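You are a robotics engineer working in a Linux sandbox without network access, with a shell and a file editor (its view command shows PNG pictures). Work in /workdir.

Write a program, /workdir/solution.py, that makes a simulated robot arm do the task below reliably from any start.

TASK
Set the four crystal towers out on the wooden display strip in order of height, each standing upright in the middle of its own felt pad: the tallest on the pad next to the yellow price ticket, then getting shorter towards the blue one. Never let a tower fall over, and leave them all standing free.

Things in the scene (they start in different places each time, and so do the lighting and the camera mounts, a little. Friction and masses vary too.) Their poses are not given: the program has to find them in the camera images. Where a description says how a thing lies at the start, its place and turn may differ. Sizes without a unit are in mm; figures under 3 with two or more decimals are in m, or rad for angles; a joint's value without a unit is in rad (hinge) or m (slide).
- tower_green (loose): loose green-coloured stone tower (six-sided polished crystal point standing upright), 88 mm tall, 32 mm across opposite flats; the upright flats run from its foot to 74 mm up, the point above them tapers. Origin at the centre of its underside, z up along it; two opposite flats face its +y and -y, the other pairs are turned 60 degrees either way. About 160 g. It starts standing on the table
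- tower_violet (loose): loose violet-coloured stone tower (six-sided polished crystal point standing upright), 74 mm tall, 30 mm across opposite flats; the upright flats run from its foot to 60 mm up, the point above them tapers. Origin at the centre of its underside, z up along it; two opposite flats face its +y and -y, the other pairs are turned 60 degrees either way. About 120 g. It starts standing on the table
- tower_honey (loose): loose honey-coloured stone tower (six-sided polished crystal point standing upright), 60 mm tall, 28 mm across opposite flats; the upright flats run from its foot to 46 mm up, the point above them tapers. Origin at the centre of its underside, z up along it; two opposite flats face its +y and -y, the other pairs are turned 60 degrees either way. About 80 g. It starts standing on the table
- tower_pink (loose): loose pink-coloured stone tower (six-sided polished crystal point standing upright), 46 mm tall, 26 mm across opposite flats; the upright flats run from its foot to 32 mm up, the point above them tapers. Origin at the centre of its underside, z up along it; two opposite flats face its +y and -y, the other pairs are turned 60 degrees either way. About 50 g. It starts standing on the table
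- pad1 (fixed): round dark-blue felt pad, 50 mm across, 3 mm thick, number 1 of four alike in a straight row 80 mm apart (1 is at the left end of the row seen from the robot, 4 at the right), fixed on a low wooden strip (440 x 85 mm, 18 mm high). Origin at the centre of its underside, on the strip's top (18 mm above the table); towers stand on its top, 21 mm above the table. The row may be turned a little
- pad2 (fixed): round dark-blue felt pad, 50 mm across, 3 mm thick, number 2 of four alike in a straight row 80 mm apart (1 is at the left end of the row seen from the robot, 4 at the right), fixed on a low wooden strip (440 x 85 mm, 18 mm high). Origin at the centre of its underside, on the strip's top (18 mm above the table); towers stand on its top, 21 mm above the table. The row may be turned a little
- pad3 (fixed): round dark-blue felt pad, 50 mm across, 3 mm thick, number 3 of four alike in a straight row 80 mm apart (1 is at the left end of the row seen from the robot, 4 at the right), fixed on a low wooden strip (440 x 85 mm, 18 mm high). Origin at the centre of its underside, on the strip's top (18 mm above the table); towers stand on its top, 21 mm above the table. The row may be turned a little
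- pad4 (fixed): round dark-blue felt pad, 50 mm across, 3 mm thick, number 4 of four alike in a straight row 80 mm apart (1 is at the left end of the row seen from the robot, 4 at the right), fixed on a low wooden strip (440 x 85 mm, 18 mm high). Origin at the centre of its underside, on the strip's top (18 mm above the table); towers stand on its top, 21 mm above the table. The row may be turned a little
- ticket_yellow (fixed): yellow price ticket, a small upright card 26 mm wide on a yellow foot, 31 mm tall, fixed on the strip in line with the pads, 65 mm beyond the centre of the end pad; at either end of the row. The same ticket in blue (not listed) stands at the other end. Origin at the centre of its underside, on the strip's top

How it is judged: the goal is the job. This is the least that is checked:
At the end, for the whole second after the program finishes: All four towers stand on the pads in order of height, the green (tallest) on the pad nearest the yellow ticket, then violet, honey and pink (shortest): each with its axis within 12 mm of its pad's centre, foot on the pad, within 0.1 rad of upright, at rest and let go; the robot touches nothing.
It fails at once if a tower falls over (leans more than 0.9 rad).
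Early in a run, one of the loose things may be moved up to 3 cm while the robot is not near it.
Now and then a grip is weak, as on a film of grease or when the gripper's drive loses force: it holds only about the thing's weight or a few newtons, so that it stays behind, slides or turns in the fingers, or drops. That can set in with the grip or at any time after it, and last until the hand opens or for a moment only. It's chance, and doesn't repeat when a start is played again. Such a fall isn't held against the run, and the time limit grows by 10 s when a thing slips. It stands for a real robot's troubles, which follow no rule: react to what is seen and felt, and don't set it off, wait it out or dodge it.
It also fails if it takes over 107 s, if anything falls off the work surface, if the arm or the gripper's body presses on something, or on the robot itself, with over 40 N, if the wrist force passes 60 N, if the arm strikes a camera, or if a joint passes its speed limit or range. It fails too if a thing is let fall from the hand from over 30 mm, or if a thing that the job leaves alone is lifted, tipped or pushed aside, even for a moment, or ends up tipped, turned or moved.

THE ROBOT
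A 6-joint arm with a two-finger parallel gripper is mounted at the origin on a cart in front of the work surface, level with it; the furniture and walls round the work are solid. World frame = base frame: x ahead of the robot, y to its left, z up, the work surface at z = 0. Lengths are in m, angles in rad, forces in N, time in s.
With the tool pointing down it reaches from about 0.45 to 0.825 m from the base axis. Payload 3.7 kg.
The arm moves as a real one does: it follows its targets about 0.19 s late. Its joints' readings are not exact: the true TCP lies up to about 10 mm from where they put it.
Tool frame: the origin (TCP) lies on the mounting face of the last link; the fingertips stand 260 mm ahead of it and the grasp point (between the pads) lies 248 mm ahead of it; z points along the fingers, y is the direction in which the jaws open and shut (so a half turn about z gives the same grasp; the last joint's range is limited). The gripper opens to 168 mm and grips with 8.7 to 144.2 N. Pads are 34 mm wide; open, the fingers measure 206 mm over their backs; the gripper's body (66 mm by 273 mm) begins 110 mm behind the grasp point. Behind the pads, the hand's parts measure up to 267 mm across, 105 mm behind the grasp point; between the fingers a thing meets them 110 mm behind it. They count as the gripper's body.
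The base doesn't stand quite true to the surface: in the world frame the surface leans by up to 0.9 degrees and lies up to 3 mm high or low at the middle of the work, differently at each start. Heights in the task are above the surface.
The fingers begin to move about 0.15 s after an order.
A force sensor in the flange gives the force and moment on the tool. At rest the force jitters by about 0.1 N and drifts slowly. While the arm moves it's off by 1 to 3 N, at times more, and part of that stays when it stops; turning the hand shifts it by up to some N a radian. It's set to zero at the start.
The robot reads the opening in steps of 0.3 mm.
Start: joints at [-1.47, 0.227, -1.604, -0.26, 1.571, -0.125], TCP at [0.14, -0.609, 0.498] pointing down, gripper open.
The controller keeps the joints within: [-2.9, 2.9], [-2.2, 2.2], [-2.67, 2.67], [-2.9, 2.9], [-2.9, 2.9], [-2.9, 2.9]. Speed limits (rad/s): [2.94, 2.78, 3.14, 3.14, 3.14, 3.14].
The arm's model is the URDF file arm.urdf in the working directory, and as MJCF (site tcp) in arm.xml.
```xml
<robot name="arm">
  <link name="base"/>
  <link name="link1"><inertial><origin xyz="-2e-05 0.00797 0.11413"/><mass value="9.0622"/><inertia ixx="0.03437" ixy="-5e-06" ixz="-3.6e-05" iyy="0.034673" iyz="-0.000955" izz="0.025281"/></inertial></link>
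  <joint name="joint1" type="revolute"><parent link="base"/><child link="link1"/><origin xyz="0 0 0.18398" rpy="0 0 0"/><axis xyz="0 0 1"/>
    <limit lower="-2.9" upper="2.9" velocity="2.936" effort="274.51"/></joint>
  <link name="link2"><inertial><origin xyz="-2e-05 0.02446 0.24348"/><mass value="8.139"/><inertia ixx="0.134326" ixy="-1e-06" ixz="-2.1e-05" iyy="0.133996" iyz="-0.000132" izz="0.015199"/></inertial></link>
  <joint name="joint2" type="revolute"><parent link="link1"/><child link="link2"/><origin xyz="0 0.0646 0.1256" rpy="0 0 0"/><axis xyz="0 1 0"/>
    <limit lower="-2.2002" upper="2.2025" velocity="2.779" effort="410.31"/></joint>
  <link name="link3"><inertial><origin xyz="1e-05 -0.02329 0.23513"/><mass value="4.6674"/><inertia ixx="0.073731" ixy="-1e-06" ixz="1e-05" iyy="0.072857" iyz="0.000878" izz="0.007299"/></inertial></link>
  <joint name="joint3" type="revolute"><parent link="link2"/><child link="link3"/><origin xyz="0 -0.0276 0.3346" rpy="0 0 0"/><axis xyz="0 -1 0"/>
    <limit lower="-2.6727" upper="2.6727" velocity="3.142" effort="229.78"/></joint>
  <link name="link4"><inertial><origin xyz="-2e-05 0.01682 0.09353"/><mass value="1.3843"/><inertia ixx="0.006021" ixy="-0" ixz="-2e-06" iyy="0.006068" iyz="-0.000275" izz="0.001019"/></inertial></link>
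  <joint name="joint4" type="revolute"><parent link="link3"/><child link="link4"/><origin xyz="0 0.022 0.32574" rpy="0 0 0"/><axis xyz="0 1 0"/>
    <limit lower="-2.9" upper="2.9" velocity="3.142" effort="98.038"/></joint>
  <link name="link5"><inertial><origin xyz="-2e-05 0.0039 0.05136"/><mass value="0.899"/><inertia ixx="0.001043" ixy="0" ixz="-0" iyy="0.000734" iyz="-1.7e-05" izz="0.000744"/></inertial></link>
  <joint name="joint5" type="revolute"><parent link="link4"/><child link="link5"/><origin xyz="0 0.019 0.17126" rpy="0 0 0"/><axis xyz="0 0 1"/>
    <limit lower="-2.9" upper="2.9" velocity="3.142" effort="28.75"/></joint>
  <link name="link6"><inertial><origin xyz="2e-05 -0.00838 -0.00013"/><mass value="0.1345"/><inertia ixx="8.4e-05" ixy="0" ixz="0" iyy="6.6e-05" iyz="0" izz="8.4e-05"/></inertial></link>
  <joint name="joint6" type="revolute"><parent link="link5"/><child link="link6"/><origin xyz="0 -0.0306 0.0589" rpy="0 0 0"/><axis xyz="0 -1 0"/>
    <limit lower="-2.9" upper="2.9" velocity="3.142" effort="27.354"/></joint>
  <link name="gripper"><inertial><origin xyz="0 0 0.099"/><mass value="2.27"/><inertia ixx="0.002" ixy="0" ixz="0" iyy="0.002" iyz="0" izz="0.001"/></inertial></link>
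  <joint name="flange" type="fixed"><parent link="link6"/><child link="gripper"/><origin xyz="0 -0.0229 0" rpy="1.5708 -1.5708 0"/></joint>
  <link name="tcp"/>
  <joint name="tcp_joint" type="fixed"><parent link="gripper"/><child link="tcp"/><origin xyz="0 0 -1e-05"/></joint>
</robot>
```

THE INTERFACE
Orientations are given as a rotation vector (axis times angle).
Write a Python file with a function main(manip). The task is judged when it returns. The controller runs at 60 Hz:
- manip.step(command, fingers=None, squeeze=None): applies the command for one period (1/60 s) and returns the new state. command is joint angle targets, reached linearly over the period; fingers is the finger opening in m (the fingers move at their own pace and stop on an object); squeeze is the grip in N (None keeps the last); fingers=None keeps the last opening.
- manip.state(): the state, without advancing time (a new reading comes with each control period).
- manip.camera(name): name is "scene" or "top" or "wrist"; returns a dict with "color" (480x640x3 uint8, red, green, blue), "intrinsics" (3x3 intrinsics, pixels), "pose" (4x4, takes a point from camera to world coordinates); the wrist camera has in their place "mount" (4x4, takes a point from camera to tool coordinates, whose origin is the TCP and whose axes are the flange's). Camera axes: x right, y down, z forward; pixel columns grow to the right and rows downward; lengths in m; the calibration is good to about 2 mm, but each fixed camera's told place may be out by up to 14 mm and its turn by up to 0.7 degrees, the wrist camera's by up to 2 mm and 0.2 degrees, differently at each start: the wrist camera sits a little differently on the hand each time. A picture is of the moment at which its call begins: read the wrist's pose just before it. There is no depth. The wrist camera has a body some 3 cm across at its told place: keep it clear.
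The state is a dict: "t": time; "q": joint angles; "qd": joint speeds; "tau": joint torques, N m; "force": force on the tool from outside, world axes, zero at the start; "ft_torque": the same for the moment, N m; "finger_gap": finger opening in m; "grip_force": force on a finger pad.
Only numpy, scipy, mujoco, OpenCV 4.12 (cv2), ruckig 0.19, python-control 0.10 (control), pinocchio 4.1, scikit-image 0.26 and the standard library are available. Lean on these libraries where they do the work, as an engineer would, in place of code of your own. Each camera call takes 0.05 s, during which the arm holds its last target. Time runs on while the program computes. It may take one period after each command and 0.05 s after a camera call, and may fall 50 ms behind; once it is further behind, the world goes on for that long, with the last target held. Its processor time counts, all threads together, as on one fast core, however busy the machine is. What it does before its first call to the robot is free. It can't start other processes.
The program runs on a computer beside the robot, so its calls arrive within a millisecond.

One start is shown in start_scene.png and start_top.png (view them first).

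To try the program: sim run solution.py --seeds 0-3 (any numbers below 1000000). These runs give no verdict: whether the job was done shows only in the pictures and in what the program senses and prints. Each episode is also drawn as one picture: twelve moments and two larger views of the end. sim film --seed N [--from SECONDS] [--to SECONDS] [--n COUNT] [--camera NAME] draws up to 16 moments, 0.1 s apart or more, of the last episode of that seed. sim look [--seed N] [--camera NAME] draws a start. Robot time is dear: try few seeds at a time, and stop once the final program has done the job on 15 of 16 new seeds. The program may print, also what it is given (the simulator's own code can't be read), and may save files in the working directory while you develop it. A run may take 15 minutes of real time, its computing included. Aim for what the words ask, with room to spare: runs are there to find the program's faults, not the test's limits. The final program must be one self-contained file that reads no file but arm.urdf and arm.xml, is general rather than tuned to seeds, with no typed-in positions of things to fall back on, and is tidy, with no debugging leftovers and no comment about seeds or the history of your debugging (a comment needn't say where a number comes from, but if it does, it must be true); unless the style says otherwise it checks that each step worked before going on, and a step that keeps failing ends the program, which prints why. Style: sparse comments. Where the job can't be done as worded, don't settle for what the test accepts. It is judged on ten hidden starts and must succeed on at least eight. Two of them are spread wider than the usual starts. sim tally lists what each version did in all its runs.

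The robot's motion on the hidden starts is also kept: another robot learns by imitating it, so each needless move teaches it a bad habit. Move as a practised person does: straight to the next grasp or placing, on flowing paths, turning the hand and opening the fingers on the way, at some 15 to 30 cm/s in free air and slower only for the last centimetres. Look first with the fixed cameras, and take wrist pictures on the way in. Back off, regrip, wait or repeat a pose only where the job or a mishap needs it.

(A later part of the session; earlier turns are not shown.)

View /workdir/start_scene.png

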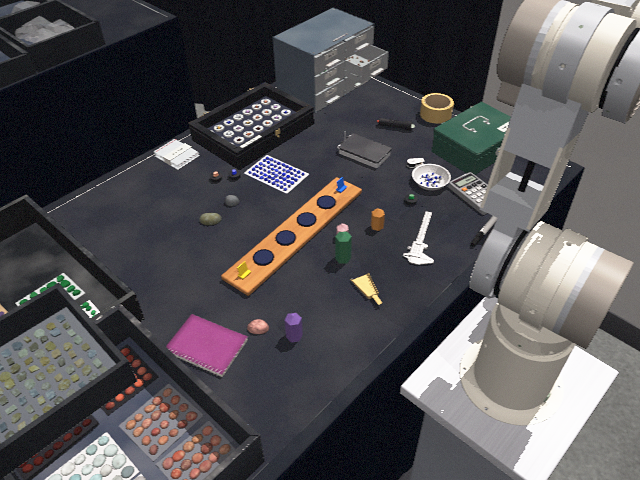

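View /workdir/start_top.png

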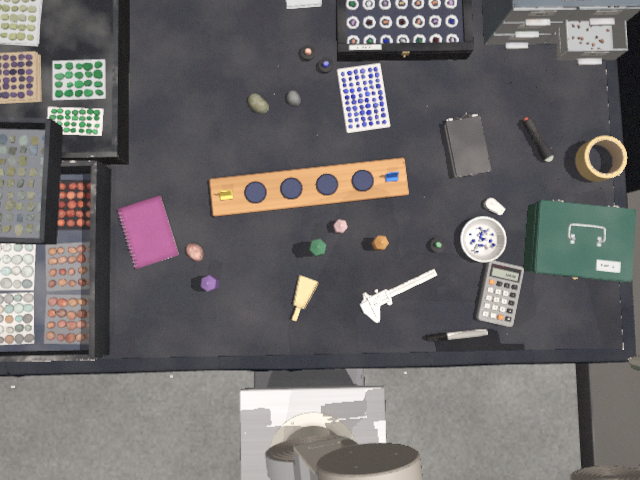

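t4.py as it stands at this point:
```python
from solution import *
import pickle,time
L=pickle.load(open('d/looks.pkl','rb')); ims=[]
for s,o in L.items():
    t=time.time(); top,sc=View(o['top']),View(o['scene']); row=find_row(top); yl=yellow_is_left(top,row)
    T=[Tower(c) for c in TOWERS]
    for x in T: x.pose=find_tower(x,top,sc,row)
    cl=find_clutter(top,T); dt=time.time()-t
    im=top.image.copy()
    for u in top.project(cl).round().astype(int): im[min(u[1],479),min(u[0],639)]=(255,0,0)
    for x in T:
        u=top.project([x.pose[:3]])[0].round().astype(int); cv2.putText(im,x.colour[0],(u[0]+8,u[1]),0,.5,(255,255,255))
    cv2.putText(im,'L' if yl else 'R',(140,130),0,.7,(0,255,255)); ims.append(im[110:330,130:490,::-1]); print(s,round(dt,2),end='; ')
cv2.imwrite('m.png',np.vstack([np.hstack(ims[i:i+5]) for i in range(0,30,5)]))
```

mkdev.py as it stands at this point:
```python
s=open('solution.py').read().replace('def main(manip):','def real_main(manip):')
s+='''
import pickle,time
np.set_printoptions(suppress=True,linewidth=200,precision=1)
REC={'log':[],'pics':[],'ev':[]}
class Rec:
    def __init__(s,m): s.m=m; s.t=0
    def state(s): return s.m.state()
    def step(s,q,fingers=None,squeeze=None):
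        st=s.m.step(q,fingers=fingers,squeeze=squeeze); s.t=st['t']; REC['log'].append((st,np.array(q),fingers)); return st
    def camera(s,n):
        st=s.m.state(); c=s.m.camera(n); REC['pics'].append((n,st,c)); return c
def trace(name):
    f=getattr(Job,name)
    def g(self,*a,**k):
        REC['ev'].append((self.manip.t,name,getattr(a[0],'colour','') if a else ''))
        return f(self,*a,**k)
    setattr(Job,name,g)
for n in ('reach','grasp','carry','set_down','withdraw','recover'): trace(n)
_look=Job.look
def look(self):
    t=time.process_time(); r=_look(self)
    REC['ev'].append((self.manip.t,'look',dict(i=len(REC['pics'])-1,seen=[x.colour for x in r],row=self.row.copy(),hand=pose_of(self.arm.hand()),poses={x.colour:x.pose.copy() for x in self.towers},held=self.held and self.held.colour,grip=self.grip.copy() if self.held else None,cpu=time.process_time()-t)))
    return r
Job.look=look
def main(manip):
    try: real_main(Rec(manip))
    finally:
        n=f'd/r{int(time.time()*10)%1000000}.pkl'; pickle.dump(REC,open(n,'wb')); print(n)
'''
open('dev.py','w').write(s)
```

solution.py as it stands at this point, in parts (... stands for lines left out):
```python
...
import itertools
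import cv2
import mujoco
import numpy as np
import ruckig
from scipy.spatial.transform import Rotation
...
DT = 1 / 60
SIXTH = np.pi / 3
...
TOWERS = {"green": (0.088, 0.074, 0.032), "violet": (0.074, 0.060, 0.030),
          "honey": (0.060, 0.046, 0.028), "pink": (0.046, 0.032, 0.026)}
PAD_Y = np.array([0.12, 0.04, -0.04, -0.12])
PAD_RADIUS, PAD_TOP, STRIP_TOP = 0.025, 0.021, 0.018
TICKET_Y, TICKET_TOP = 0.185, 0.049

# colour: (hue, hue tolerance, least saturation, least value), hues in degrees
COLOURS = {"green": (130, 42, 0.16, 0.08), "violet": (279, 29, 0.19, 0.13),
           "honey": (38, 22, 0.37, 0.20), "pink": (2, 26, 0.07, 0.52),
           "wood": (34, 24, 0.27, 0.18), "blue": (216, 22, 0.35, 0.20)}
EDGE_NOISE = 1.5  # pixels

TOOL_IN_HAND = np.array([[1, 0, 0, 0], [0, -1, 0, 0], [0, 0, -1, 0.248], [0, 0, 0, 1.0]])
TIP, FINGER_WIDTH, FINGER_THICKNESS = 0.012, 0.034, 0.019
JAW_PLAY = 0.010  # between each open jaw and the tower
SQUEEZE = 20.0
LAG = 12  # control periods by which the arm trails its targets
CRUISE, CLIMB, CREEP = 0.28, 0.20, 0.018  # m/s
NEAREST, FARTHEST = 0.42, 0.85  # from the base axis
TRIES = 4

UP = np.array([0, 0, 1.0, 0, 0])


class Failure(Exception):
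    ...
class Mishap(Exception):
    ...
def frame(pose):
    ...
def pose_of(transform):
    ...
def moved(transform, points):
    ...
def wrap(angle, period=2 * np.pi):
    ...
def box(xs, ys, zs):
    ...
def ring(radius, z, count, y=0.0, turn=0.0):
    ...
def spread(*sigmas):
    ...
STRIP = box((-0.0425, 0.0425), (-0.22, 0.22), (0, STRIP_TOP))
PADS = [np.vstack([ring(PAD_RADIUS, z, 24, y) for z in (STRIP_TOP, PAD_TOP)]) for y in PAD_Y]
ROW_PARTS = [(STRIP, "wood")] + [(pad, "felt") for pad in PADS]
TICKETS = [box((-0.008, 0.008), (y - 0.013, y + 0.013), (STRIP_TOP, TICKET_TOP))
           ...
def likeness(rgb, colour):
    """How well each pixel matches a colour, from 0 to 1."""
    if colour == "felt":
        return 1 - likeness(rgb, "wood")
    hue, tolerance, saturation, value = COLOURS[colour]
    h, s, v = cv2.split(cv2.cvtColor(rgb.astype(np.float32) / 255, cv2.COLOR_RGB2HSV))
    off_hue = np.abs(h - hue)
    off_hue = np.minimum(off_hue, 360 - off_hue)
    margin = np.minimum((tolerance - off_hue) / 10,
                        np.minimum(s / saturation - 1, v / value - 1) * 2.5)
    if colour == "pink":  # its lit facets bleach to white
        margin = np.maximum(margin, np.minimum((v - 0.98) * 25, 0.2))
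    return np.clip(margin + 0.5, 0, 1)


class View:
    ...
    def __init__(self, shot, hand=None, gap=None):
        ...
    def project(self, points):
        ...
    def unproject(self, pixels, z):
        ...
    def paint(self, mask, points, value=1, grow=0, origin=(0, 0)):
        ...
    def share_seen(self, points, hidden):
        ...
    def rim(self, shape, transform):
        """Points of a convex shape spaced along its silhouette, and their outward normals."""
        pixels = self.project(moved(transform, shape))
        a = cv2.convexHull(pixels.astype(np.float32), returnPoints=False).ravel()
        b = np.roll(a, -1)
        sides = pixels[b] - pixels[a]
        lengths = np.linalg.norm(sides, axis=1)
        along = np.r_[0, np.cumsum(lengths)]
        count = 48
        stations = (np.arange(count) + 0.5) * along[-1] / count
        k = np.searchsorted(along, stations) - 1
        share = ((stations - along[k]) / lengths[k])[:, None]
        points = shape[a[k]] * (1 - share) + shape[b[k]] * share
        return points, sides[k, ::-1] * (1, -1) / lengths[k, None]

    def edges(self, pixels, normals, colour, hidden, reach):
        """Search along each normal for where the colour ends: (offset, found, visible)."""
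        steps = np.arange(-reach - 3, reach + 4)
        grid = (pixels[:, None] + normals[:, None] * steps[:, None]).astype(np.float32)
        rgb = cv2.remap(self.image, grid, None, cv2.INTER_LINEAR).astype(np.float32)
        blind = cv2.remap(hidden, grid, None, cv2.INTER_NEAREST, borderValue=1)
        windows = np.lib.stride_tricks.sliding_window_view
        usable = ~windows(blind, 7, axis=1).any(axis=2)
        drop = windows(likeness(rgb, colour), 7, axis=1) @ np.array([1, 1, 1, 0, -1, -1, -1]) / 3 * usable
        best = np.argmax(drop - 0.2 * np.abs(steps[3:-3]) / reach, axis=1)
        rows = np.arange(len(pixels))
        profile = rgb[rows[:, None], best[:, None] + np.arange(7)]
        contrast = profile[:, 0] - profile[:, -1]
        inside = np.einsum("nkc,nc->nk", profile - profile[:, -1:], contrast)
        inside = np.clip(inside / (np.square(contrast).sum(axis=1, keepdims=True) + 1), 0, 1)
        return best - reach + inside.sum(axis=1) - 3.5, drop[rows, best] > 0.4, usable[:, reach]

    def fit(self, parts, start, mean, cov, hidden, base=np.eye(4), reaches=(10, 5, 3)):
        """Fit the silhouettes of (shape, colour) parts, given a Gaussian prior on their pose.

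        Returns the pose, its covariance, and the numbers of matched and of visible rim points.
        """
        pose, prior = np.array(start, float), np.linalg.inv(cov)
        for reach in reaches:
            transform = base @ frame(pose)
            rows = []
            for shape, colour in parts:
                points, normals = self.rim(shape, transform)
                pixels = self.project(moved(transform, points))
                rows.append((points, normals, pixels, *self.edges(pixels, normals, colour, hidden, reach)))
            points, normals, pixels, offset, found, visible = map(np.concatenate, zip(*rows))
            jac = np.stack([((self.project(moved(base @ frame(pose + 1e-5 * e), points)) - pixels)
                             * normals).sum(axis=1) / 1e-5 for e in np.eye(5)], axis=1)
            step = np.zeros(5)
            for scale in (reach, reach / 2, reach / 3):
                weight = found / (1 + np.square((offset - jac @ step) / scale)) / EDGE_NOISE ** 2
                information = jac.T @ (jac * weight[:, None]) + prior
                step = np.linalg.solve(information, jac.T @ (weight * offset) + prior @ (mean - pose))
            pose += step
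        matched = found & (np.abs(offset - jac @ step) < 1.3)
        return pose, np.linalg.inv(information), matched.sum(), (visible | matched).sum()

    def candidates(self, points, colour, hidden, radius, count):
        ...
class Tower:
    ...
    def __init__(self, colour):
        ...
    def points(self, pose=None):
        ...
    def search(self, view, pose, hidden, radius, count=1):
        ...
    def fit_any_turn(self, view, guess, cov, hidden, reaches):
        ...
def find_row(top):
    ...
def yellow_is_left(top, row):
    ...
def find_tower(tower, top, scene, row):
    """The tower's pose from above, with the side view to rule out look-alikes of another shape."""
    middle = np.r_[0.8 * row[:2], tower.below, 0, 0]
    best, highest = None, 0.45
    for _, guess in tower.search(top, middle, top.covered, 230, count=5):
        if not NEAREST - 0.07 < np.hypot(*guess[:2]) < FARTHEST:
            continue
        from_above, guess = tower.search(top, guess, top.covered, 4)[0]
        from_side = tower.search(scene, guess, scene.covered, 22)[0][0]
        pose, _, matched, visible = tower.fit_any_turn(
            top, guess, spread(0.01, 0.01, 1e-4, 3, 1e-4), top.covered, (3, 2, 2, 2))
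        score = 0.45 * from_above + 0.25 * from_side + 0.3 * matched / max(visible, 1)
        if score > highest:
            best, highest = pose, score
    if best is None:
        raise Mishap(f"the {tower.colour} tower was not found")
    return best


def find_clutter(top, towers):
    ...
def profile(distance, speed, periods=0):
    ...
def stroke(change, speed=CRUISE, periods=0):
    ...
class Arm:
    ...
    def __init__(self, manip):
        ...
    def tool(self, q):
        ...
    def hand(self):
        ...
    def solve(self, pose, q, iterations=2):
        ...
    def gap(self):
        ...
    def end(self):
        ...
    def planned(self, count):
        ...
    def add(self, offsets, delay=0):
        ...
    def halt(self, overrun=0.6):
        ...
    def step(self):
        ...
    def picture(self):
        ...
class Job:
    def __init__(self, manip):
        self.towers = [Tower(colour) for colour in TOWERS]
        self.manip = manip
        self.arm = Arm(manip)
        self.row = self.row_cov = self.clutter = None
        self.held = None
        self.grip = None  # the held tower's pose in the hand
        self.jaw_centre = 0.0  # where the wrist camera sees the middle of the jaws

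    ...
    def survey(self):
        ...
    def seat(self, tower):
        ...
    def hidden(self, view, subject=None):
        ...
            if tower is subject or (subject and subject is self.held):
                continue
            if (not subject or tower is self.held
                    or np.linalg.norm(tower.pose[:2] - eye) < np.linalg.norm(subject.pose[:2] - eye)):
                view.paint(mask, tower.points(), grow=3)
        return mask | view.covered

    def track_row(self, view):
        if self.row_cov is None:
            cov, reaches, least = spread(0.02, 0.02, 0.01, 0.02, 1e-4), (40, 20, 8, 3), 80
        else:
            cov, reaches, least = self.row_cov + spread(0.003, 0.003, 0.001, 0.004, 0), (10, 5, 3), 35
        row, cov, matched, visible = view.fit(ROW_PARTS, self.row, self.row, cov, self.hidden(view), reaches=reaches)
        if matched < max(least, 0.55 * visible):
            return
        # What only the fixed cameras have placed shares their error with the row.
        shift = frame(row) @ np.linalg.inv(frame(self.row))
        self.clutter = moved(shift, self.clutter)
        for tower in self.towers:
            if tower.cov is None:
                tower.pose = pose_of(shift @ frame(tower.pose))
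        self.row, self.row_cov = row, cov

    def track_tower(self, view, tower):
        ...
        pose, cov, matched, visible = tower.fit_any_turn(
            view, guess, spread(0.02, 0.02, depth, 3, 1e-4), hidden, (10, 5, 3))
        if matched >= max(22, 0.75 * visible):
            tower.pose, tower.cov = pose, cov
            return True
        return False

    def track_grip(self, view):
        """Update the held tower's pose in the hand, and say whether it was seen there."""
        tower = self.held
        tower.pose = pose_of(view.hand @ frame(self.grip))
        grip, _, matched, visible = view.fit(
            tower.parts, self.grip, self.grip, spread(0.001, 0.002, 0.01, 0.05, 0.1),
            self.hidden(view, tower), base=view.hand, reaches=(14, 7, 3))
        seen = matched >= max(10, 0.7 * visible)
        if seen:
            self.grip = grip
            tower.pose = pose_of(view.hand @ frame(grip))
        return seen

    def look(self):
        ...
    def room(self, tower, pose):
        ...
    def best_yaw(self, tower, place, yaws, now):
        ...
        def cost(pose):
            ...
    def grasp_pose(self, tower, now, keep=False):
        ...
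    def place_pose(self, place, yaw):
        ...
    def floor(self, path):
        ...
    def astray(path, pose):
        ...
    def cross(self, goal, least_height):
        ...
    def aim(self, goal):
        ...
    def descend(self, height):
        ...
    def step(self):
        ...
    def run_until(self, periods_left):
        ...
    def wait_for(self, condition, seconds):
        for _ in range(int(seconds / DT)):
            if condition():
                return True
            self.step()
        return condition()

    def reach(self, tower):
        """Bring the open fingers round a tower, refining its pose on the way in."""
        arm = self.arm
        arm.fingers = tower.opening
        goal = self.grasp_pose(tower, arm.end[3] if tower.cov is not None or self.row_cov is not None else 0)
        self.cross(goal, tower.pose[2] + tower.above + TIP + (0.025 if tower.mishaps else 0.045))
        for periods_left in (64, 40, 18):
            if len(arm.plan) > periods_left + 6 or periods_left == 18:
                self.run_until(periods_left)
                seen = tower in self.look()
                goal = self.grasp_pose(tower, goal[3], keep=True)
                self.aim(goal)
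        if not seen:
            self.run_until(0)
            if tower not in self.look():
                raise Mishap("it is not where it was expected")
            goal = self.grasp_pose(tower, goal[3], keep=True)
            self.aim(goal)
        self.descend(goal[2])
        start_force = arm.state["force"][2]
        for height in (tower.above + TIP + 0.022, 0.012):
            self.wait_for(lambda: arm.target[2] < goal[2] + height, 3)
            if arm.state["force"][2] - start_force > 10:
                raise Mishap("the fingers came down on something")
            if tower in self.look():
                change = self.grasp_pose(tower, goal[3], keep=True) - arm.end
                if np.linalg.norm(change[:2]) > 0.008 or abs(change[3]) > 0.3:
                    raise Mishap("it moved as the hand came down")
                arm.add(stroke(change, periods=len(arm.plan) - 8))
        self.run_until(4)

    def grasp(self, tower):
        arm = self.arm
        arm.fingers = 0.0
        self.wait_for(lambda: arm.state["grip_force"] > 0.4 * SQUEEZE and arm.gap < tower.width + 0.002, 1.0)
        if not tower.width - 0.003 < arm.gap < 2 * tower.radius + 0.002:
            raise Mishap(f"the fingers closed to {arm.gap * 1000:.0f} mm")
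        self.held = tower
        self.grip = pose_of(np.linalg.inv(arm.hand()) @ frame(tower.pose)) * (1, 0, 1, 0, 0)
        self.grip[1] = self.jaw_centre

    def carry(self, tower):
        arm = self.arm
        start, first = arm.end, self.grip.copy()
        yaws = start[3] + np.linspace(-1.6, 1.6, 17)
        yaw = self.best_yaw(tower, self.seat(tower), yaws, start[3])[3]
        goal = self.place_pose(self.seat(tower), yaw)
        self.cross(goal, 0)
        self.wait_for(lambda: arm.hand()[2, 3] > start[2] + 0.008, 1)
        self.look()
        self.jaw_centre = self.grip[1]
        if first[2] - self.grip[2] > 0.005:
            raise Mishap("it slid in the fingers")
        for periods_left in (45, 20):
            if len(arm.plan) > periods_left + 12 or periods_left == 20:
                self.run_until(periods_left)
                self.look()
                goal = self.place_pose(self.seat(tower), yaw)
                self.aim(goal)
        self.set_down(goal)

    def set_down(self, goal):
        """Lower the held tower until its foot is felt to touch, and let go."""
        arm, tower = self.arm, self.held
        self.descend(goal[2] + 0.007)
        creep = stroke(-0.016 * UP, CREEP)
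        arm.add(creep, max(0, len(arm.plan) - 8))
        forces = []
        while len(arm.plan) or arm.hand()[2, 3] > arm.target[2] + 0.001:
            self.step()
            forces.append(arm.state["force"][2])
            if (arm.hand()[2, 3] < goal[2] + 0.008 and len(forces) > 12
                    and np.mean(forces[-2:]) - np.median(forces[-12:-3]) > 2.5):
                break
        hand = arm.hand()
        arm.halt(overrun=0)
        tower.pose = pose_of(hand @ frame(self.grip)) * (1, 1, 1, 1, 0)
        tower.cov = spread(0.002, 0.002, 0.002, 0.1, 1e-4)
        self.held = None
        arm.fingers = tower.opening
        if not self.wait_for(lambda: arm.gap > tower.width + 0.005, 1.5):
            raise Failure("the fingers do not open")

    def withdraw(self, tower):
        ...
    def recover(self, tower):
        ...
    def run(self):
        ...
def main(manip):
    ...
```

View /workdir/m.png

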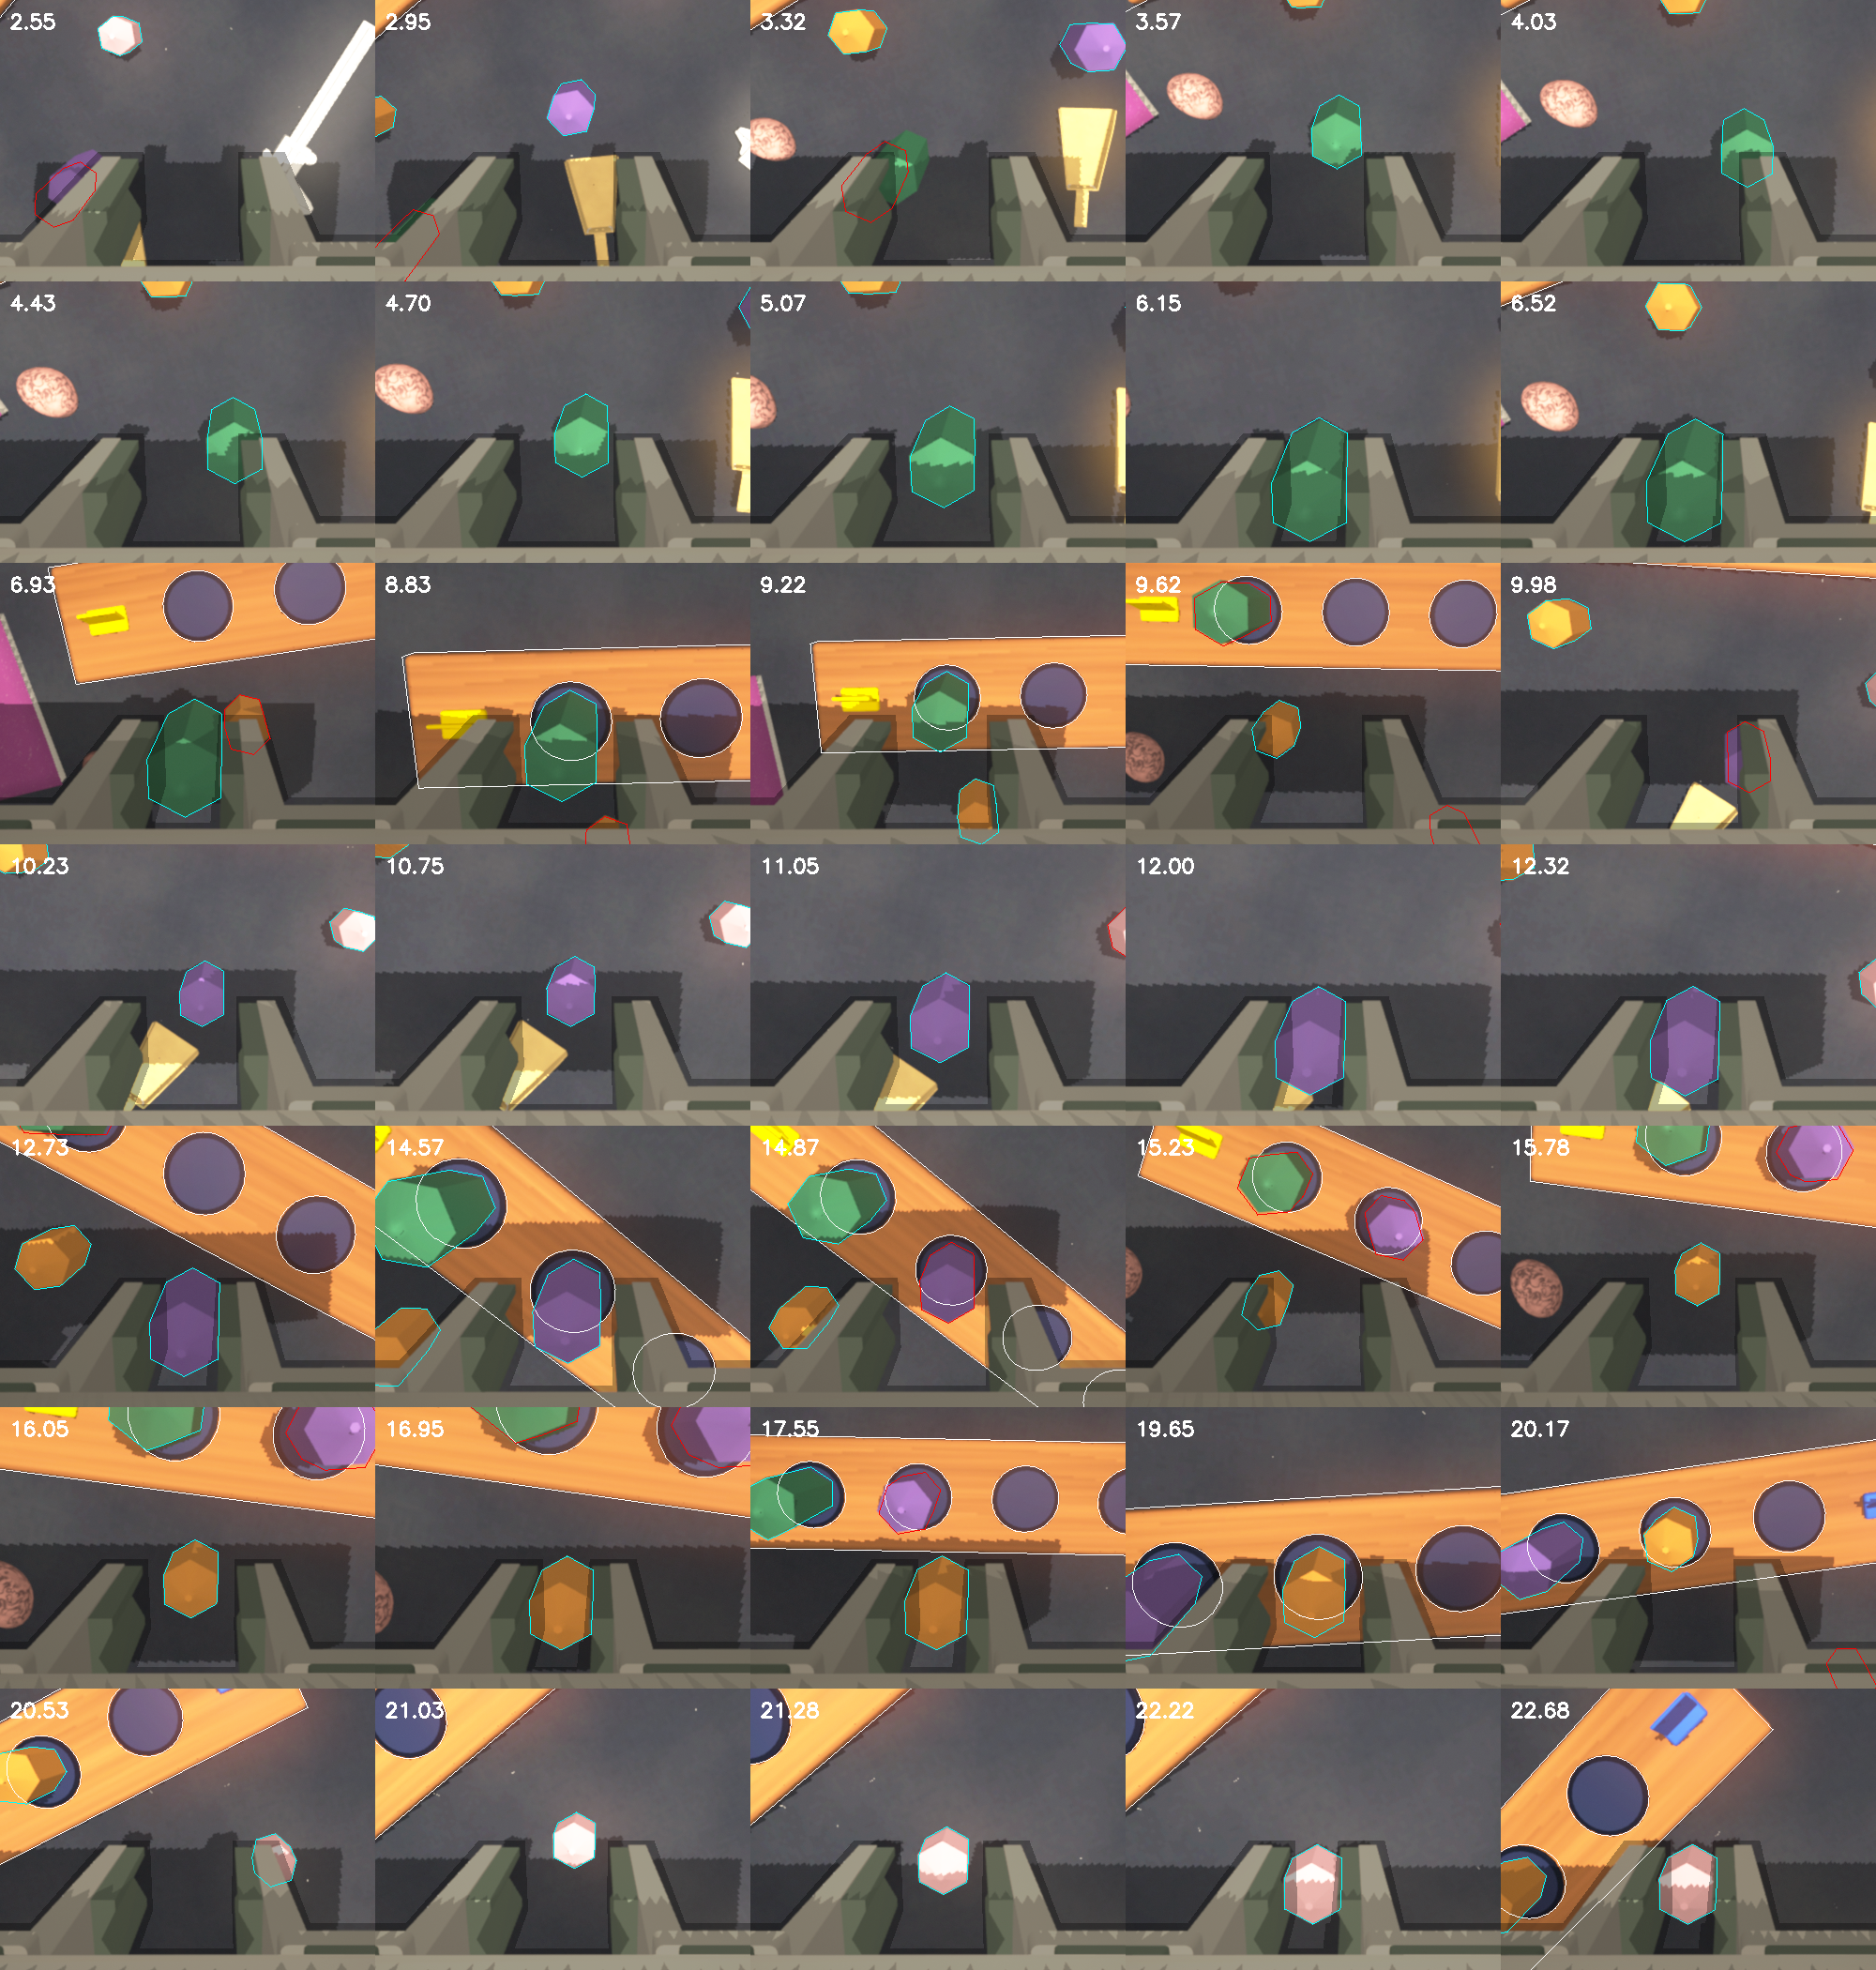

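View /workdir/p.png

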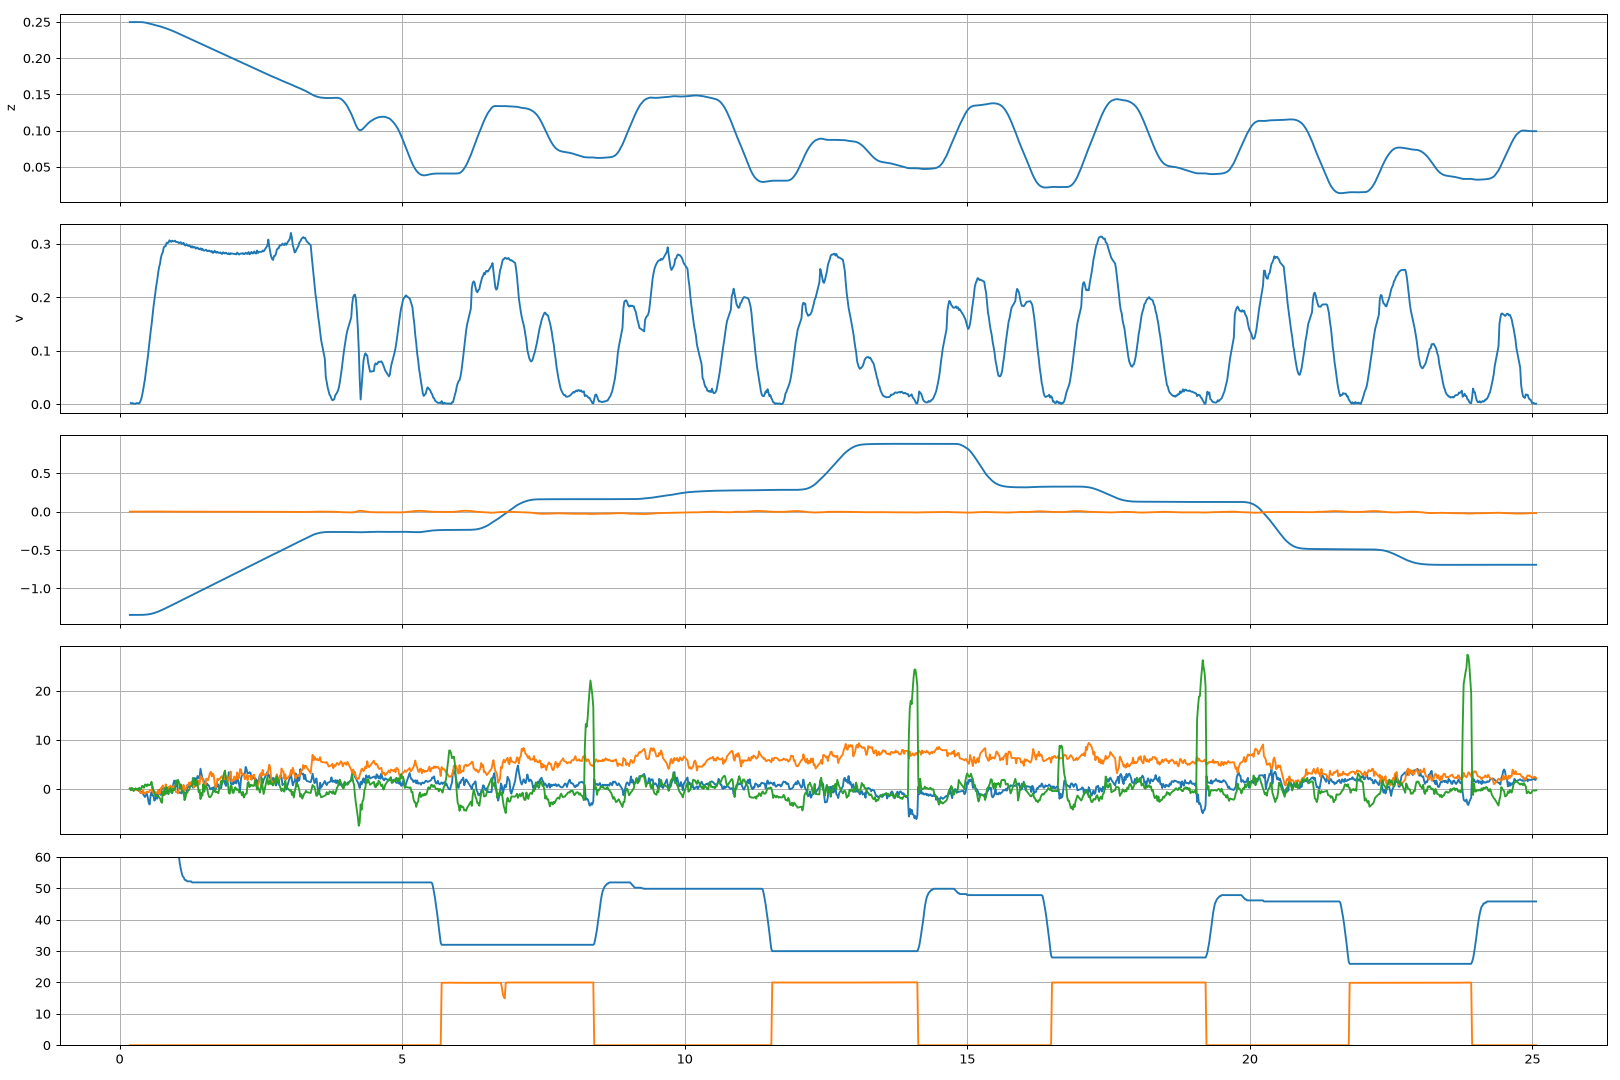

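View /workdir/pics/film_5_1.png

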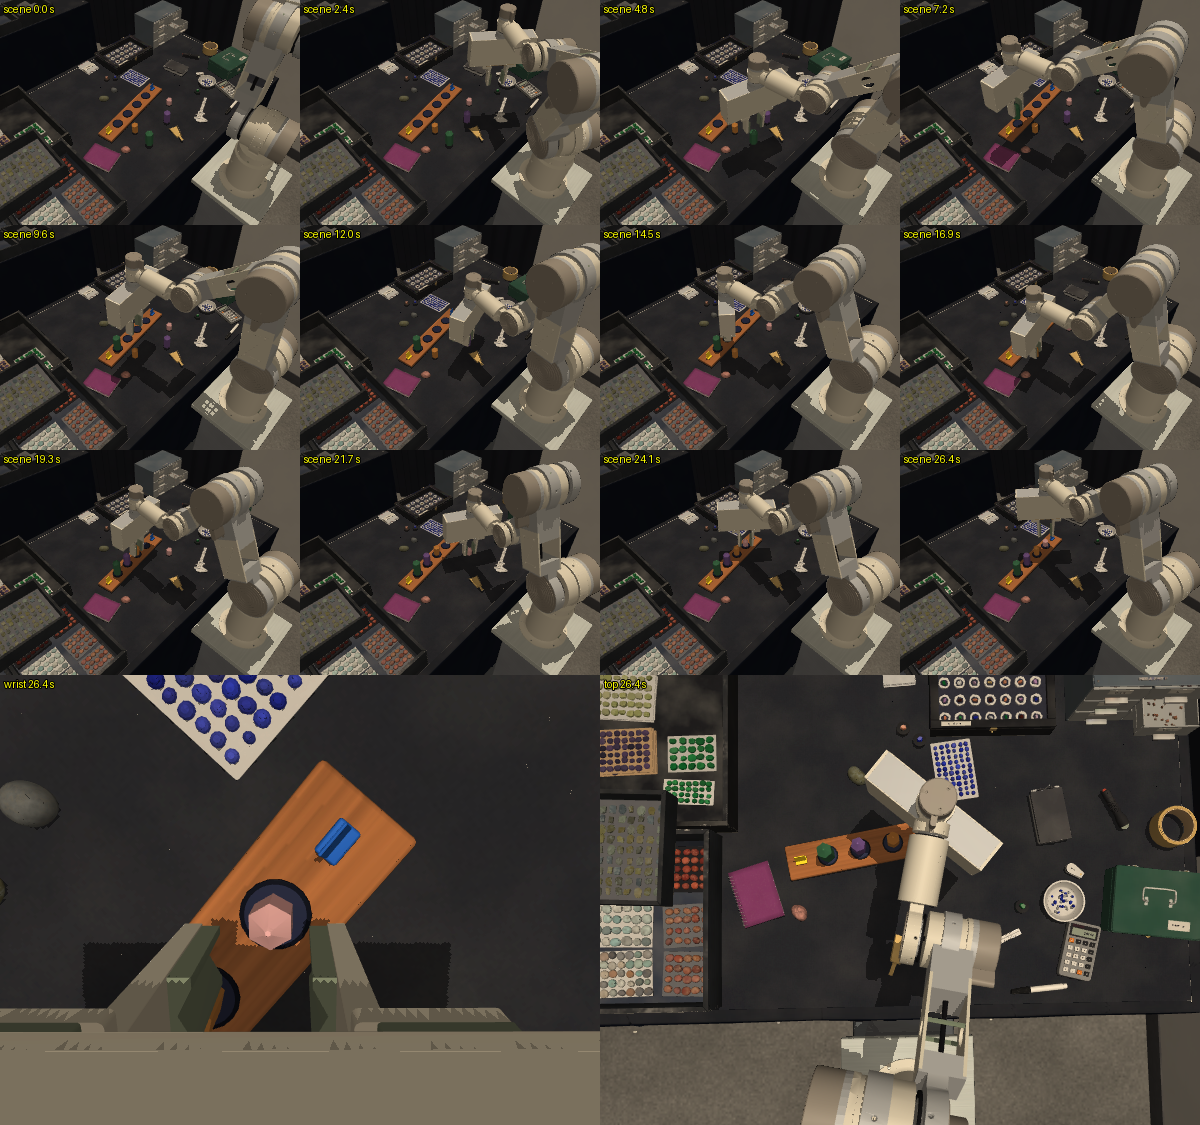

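```bash
cd /workdir; python - <<'E'
import pickle,numpy as np
R=pickle.load(open('d/r148210.pkl','rb'))
for s,q,f in R['log']:
    if 6.65<s['t']<6.95 or 8.15<s['t']<8.5 or 5.6<s['t']<5.95: print(round(s['t'],3),round(s['grip_force'],2),round(s['finger_gap'],4),s['force'].round(1),f)
s=open('solution.py').read()
def rep(a,b):
    global s
    assert s.count(a)==1,a
    s=s.replace(a,b)
def between(a,b,new):
    global s
    i=s.index(a); j=s.index(b,i); s=s[:i]+new+s[j:]
rep('''    if colour == "pink":  # its lit facets bleach to white
        margin = np.maximum(margin, np.minimum((v - 0.98) * 25, 0.2))
''','''    if colour == "pink":  # a pale colour, whose lit facets bleach to white
        margin = np.minimum(np.maximum(margin, np.minimum((v - 0.98) * 25, 0.2)), (0.46 - s) * 10)
''')
rep('''(offset, found, visible)."""''','''(offset, found, telling).

        A point tells nothing where it is hidden, or where what lies behind has the same colour.
        """''')
rep('''        drop = windows(likeness(rgb, colour), 7, axis=1) @''','''        like = likeness(rgb, colour)
        drop = windows(like, 7, axis=1) @''')
rep('''        return best - reach + inside.sum(axis=1) - 3.5, drop[rows, best] > 0.4, usable[:, reach]
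''','''        found = drop[rows, best] > 0.4
        telling = usable[:, reach] & (found | (like[:, reach] < 0.5))
        return best - reach + inside.sum(axis=1) - 3.5, found, telling
''')
rep("offset, found, visible = map","offset, found, telling = map")
rep("(visible | matched).sum()","(telling | matched).sum()")
rep("of matched and of visible rim","of matched and of telling rim")
rep("pose, _, matched, visible = tower.fit_any_turn(\n            top","pose, _, matched, _ = tower.fit_any_turn(\n            top")
rep("0.3 * matched / max(visible, 1)","0.3 * matched / RIM_POINTS")
rep("        count = 48\n        stations = (np.arange(count) + 0.5) * along[-1] / count","        stations = (np.arange(RIM_POINTS) + 0.5) * along[-1] / RIM_POINTS")
rep("EDGE_NOISE = 1.5  # pixels\n","EDGE_NOISE = 1.5  # pixels\nRIM_POINTS = 48\n")
s=s.replace('visible','telling')
rep("0.28, 0.20, 0.018","0.27, 0.20, 0.012")
between('    def track_row(self','    def track_grip(self','''    def rebase(self, shift):
        """Move all that only the fixed cameras have placed, since it shares their error."""
        self.row = pose_of(shift @ frame(self.row))
        self.clutter = moved(shift, self.clutter)
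        for tower in self.towers:
            if tower.cov is None:
                tower.pose = pose_of(shift @ frame(tower.pose))
        self.rebased = True

    def track_row(self, view):
        if self.row_cov is None:
            cov, reaches, least = spread(0.02, 0.02, 0.008, 0.02, 1e-4), (40, 20, 8, 3), 70
        else:
            cov, reaches, least = self.row_cov + spread(0.003, 0.003, 0.001, 0.004, 0), (10, 5, 3), 35
        row, cov, matched, telling = view.fit(ROW_PARTS, self.row, self.row, cov, self.hidden(view), reaches=reaches)
        if matched >= max(least, 0.55 * telling):
            self.rebase(frame(row) @ np.linalg.inv(frame(self.row)))
            self.row_cov = cov

    def track_tower(self, view, tower):
        """Update a standing tower from a wrist picture, and say whether it was seen."""
        if view.share_seen(tower.points(), np.zeros_like(view.covered)) < 0.3:
            return False
        hidden = self.hidden(view, tower)
        if tower.cov is not None:
            cov = tower.cov + spread(0.002, 0.002, 0.001, 0.05, 0)
            pose, cov, matched, telling = view.fit(tower.parts, tower.pose, tower.pose, cov, hidden, reaches=(8, 4, 3))
            if matched >= max(12, 0.75 * telling):
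                tower.pose, tower.cov = pose, cov
                return True
        radius = int(0.055 * view.K[0, 0] / (view.pose[2, 3] - tower.pose[2]))
        score, guess = tower.search(view, tower.pose, hidden, radius)[0]
        if score < 0.3:
            return False
        depth = 0.008 if self.row_cov is None else 0.004
        pose, cov, matched, telling = tower.fit_any_turn(
            view, guess, spread(0.02, 0.02, depth, 3, 1e-4), hidden, (10, 5, 3))
        if matched < max(24, 0.75 * telling):
            return False
        if not self.rebased:
            self.rebase(frame((pose - tower.pose) * (1, 1, 1, 0, 0)))
        tower.pose, tower.cov = pose, cov
        return True

''')
rep("        self.held = None\n        self.grip = None","        self.rebased = False\n        self.held = None\n        self.grip = None")
between('    def reach(self, tower):','    def grasp(self','''    def reach(self, tower):
        """Bring the open fingers round a tower, refining its pose on the way in."""
        arm = self.arm
        arm.fingers = tower.opening
        goal = self.grasp_pose(tower, arm.end[3] if self.rebased else 0)
        self.cross(goal, tower.pose[2] + tower.above + TIP + (0.025 if tower.mishaps else 0.05))
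        for periods_left in (100, 68, 36):
            if len(arm.plan) > periods_left + 8:
                self.run_until(periods_left)
                self.look()
                goal = self.grasp_pose(tower, goal[3], keep=True)
                self.aim(goal)
        self.descend(goal[2])
        start_force = arm.state["force"][2]
        for height in (tower.above + TIP + 0.03, 0.012):
            self.wait_for(lambda: arm.target[2] < goal[2] + height, 3)
            if arm.state["force"][2] - start_force > 10:
                raise Mishap("the fingers came down on something")
            if tower not in self.look():
                raise Mishap("it is not where it was expected")
            change = self.grasp_pose(tower, goal[3], keep=True) - arm.end
            if np.linalg.norm(change[:2]) > 0.007 or abs(change[3]) > 0.6:
                raise Mishap("it is not where the hand was aimed")
            arm.add(stroke(change, periods=len(arm.plan) - 16))
        self.run_until(6)

''')
rep("for periods_left in (45, 20):\n            if len(arm.plan) > periods_left + 12 or periods_left == 20:","for periods_left in (60, 28):\n            if len(arm.plan) > periods_left + 10 or periods_left == 28:")
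rep('''        self.descend(goal[2] + 0.007)
        creep = stroke(-0.016 * UP, CREEP)
        arm.add(creep, max(0, len(arm.plan) - 8))''','''        self.descend(goal[2] + 0.006)
        arm.add(stroke(-0.014 * UP, CREEP), max(0, len(arm.plan) - 8))''')
open('solution.py','w').write(s)
E
python t4.py >/dev/null; python mkdev.py; sim run dev.py --seeds 2-7
```

```text
5.617 0.0 0.0425 [ 1.1  4.4 -0. ] 0.0
5.633 0.0 0.0401 [1.7 4.5 0.1] 0.0
5.65 0.0 0.0374 [ 1.1  4.2 -0.5] 0.0
5.667 0.0 0.035 [1. 4. 0.] 0.0
5.683 0.03 0.0327 [ 1.2  2.7 -0.2] 0.0
5.7 19.93 0.032 [ 1.4  4.5 -0.3] 0.0
5.717 19.91 0.032 [ 1.   4.2 -0.7] 0.0
5.733 19.92 0.032 [1.3 4.  0.2] 0.0
5.75 19.92 0.032 [1.4 4.  0.7] 0.0
5.767 19.93 0.032 [0.7 3.6 1.4] 0.0
5.783 19.93 0.032 [1.1 3.3 2.5] 0.0
5.8 19.94 0.032 [0.6 3.  4.4] 0.0
5.817 19.95 0.032 [0.2 2.8 5.9] 0.0
5.833 19.95 0.032 [-0.   2.5  7.9] 0.0
5.85 19.95 0.032 [-0.1  2.5  7.9] 0.0
5.867 19.95 0.032 [0.7 2.6 7.3] 0.0
5.883 19.94 0.032 [1.3 2.8 6.3] 0.0
5.9 19.92 0.032 [3.7 3.5 6.5] 0.0
5.917 19.92 0.032 [3.3 4.8 6.6] 0.0
5.933 19.91 0.032 [3.7 4.5 5.3] 0.0
6.667 19.9 0.032 [-0.2  3.4  0.2] 0.0
6.683 19.9 0.032 [-1.5  2.7 -1.8] 0.0
6.7 19.9 0.032 [-2.4  1.3 -0.9] 0.0
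6.717 19.9 0.032 [-1.5  1.6 -1.1] 0.0
6.733 19.9 0.032 [-0.6  2.2 -0.4] 0.0
6.75 19.9 0.032 [ 1.1  4.5 -1.2] 0.0
6.767 18.24 0.032 [ 0.5  4.2 -0.8] 0.0
6.783 16.26 0.032 [-0.9  5.5 -2.3] 0.0
6.8 15.37 0.032 [ 0.   6.  -3.6] 0.0
6.817 14.95 0.032 [ 0.8  5.4 -4.2] 0.0
6.833 19.91 0.032 [ 0.4  5.8 -4.9] 0.0
6.85 20.0 0.032 [ 1.1  6.  -2.7] 0.0
6.867 20.0 0.032 [ 2.5  6.4 -1.8] 0.0
6.883 20.0 0.032 [ 2.1  5.3 -2.4] 0.0
6.9 20.0 0.032 [ 1.7  5.1 -2.6] 0.0
6.917 20.0 0.032 [-0.5  6.4 -2.3] 0.0
6.933 20.0 0.032 [-0.9  5.7 -1.5] 0.0
8.167 20.0 0.032 [ 1.4  5.7 -1.3] 0.0
8.183 20.0 0.032 [ 1.5  5.7 -1.4] 0.0
8.2 20.0 0.032 [ 1.3  6.6 -1.7] 0.0
8.217 20.0 0.032 [ 1.2  6.5 -2.3] 0.0
8.233 20.0 0.032 [0.7 6.9 8.4] 0.0
8.25 20.0 0.032 [-2.2  6.1 13.2] 0.052000000000000005
8.267 20.0 0.032 [-1.9  5.7 12.7] 0.052000000000000005
8.283 20.0 0.032 [-2.1  6.1 14.5] 0.052000000000000005
8.3 20.0 0.032 [-2.6  6.  17.5] 0.052000000000000005
8.317 20.01 0.032 [-3.3  5.4 20.1] 0.052000000000000005
8.333 20.01 0.032 [-3.3  4.9 22.1] 0.052000000000000005
8.35 20.01 0.032 [-2.8  4.9 20.7] 0.052000000000000005
8.367 20.0 0.032 [-3.1  4.7 19.2] 0.052000000000000005
8.383 20.0 0.032 [-2.5  4.8 16.6] 0.052000000000000005
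8.4 0.0 0.0324 [2.  5.4 1.4] 0.052000000000000005
8.417 0.0 0.0337 [ 0.9  5.6 -0. ] 0.052000000000000005
8.433 0.0 0.0354 [0.9 6.1 0.4] 0.052000000000000005
8.45 0.0 0.0371 [ 1.1  5.8 -1.2] 0.052000000000000005
8.467 0.0 0.0394 [ 0.8  5.6 -0.1] 0.052000000000000005
8.483 0.0 0.0415 [ 1.   5.9 -0.2] 0.052000000000000005
seed 2: ran (10.33 s)
  peaks (forces smoothed over 0.04 s; joint_speed as a share of its limit): {'wrist_N': 12.42, 'joint_speed': 0.49}
  printed:
    green tower placed, seen 3.1 mm from the middle of its pad
    violet tower: it is not where the hand was aimed
    stopped: the path leaves the arm's reach
    d/r149583.pkl
seed 3: ran (24.87 s, 0.05 s of it while the program computed)
  peaks (forces smoothed over 0.04 s; joint_speed as a share of its limit): {'wrist_N': 19.13, 'joint_speed': 0.38}
  printed:
    green tower placed, seen 2.9 mm from the middle of its pad
    violet tower placed, seen 1.9 mm from the middle of its pad
    honey tower placed, seen 2.5 mm from the middle of its pad
    pink tower placed, seen 1.1 mm from the middle of its pad
    d/r149739.pkl
seed 4: ran (15.19 s, 0.06 s of it while the program computed)
  peaks (forces smoothed over 0.04 s; joint_speed as a share of its limit): {'wrist_N': 15.72, 'joint_speed': 0.3}
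  printed:
    green tower placed, seen 3.6 mm from the middle of its pad
    violet tower: it is not seen standing on its pad
    violet tower: it is not where it was expected
    violet tower: it is not where it was expected
    violet tower: it is not where it was expected
    stopped: the violet tower keeps going wrong
    d/r149634.pkl
seed 5: ran (25.08 s)
  peaks (forces smoothed over 0.04 s; joint_speed as a share of its limit): {'wrist_N': 16.8, 'joint_speed': 0.34}
  printed:
    green tower placed, seen 2.5 mm from the middle of its pad
    violet tower placed, seen 1.0 mm from the middle of its pad
    honey tower placed, seen 0.5 mm from the middle of its pad
    pink tower placed, seen 1.4 mm from the middle of its pad
    d/r149753.pkl
seed 6: ran (5.58 s)
  peaks (forces smoothed over 0.04 s; joint_speed as a share of its limit): {'wrist_N': 8.29, 'joint_speed': 0.29}
  printed:
    green tower: it slid in the fingers
    stopped: no recovery
    d/r149851.pkl
seed 7: ran (27.08 s, 0.05 s of it while the program computed)
  peaks (forces smoothed over 0.04 s; joint_speed as a share of its limit): {'wrist_N': 15.28, 'joint_speed': 0.3}
  printed:
    green tower placed, seen 2.2 mm from the middle of its pad
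    violet tower placed, seen 2.1 mm from the middle of its pad
    honey tower placed, seen 1.6 mm from the middle of its pad
    pink tower: it is not seen standing on its pad
    pink tower: it is not where it was expected
    pink tower: it is not where it was expected
    pink tower: it is not where it was expected
    stopped: the pink tower keeps going wrong
    d/r150026.pkl
seed 2 drawn, picture: /workdir/pics/film_11_2.png
seed 3 drawn, picture: /workdir/pics/film_11_3.png
seed 4 drawn, picture: /workdir/pics/film_11_4.png
seed 5 drawn, picture: /workdir/pics/film_11_5.png
seed 6 drawn, picture: /workdir/pics/film_11_6.png
seed 7 drawn, picture: /workdir/pics/film_11_7.png
6 run
```

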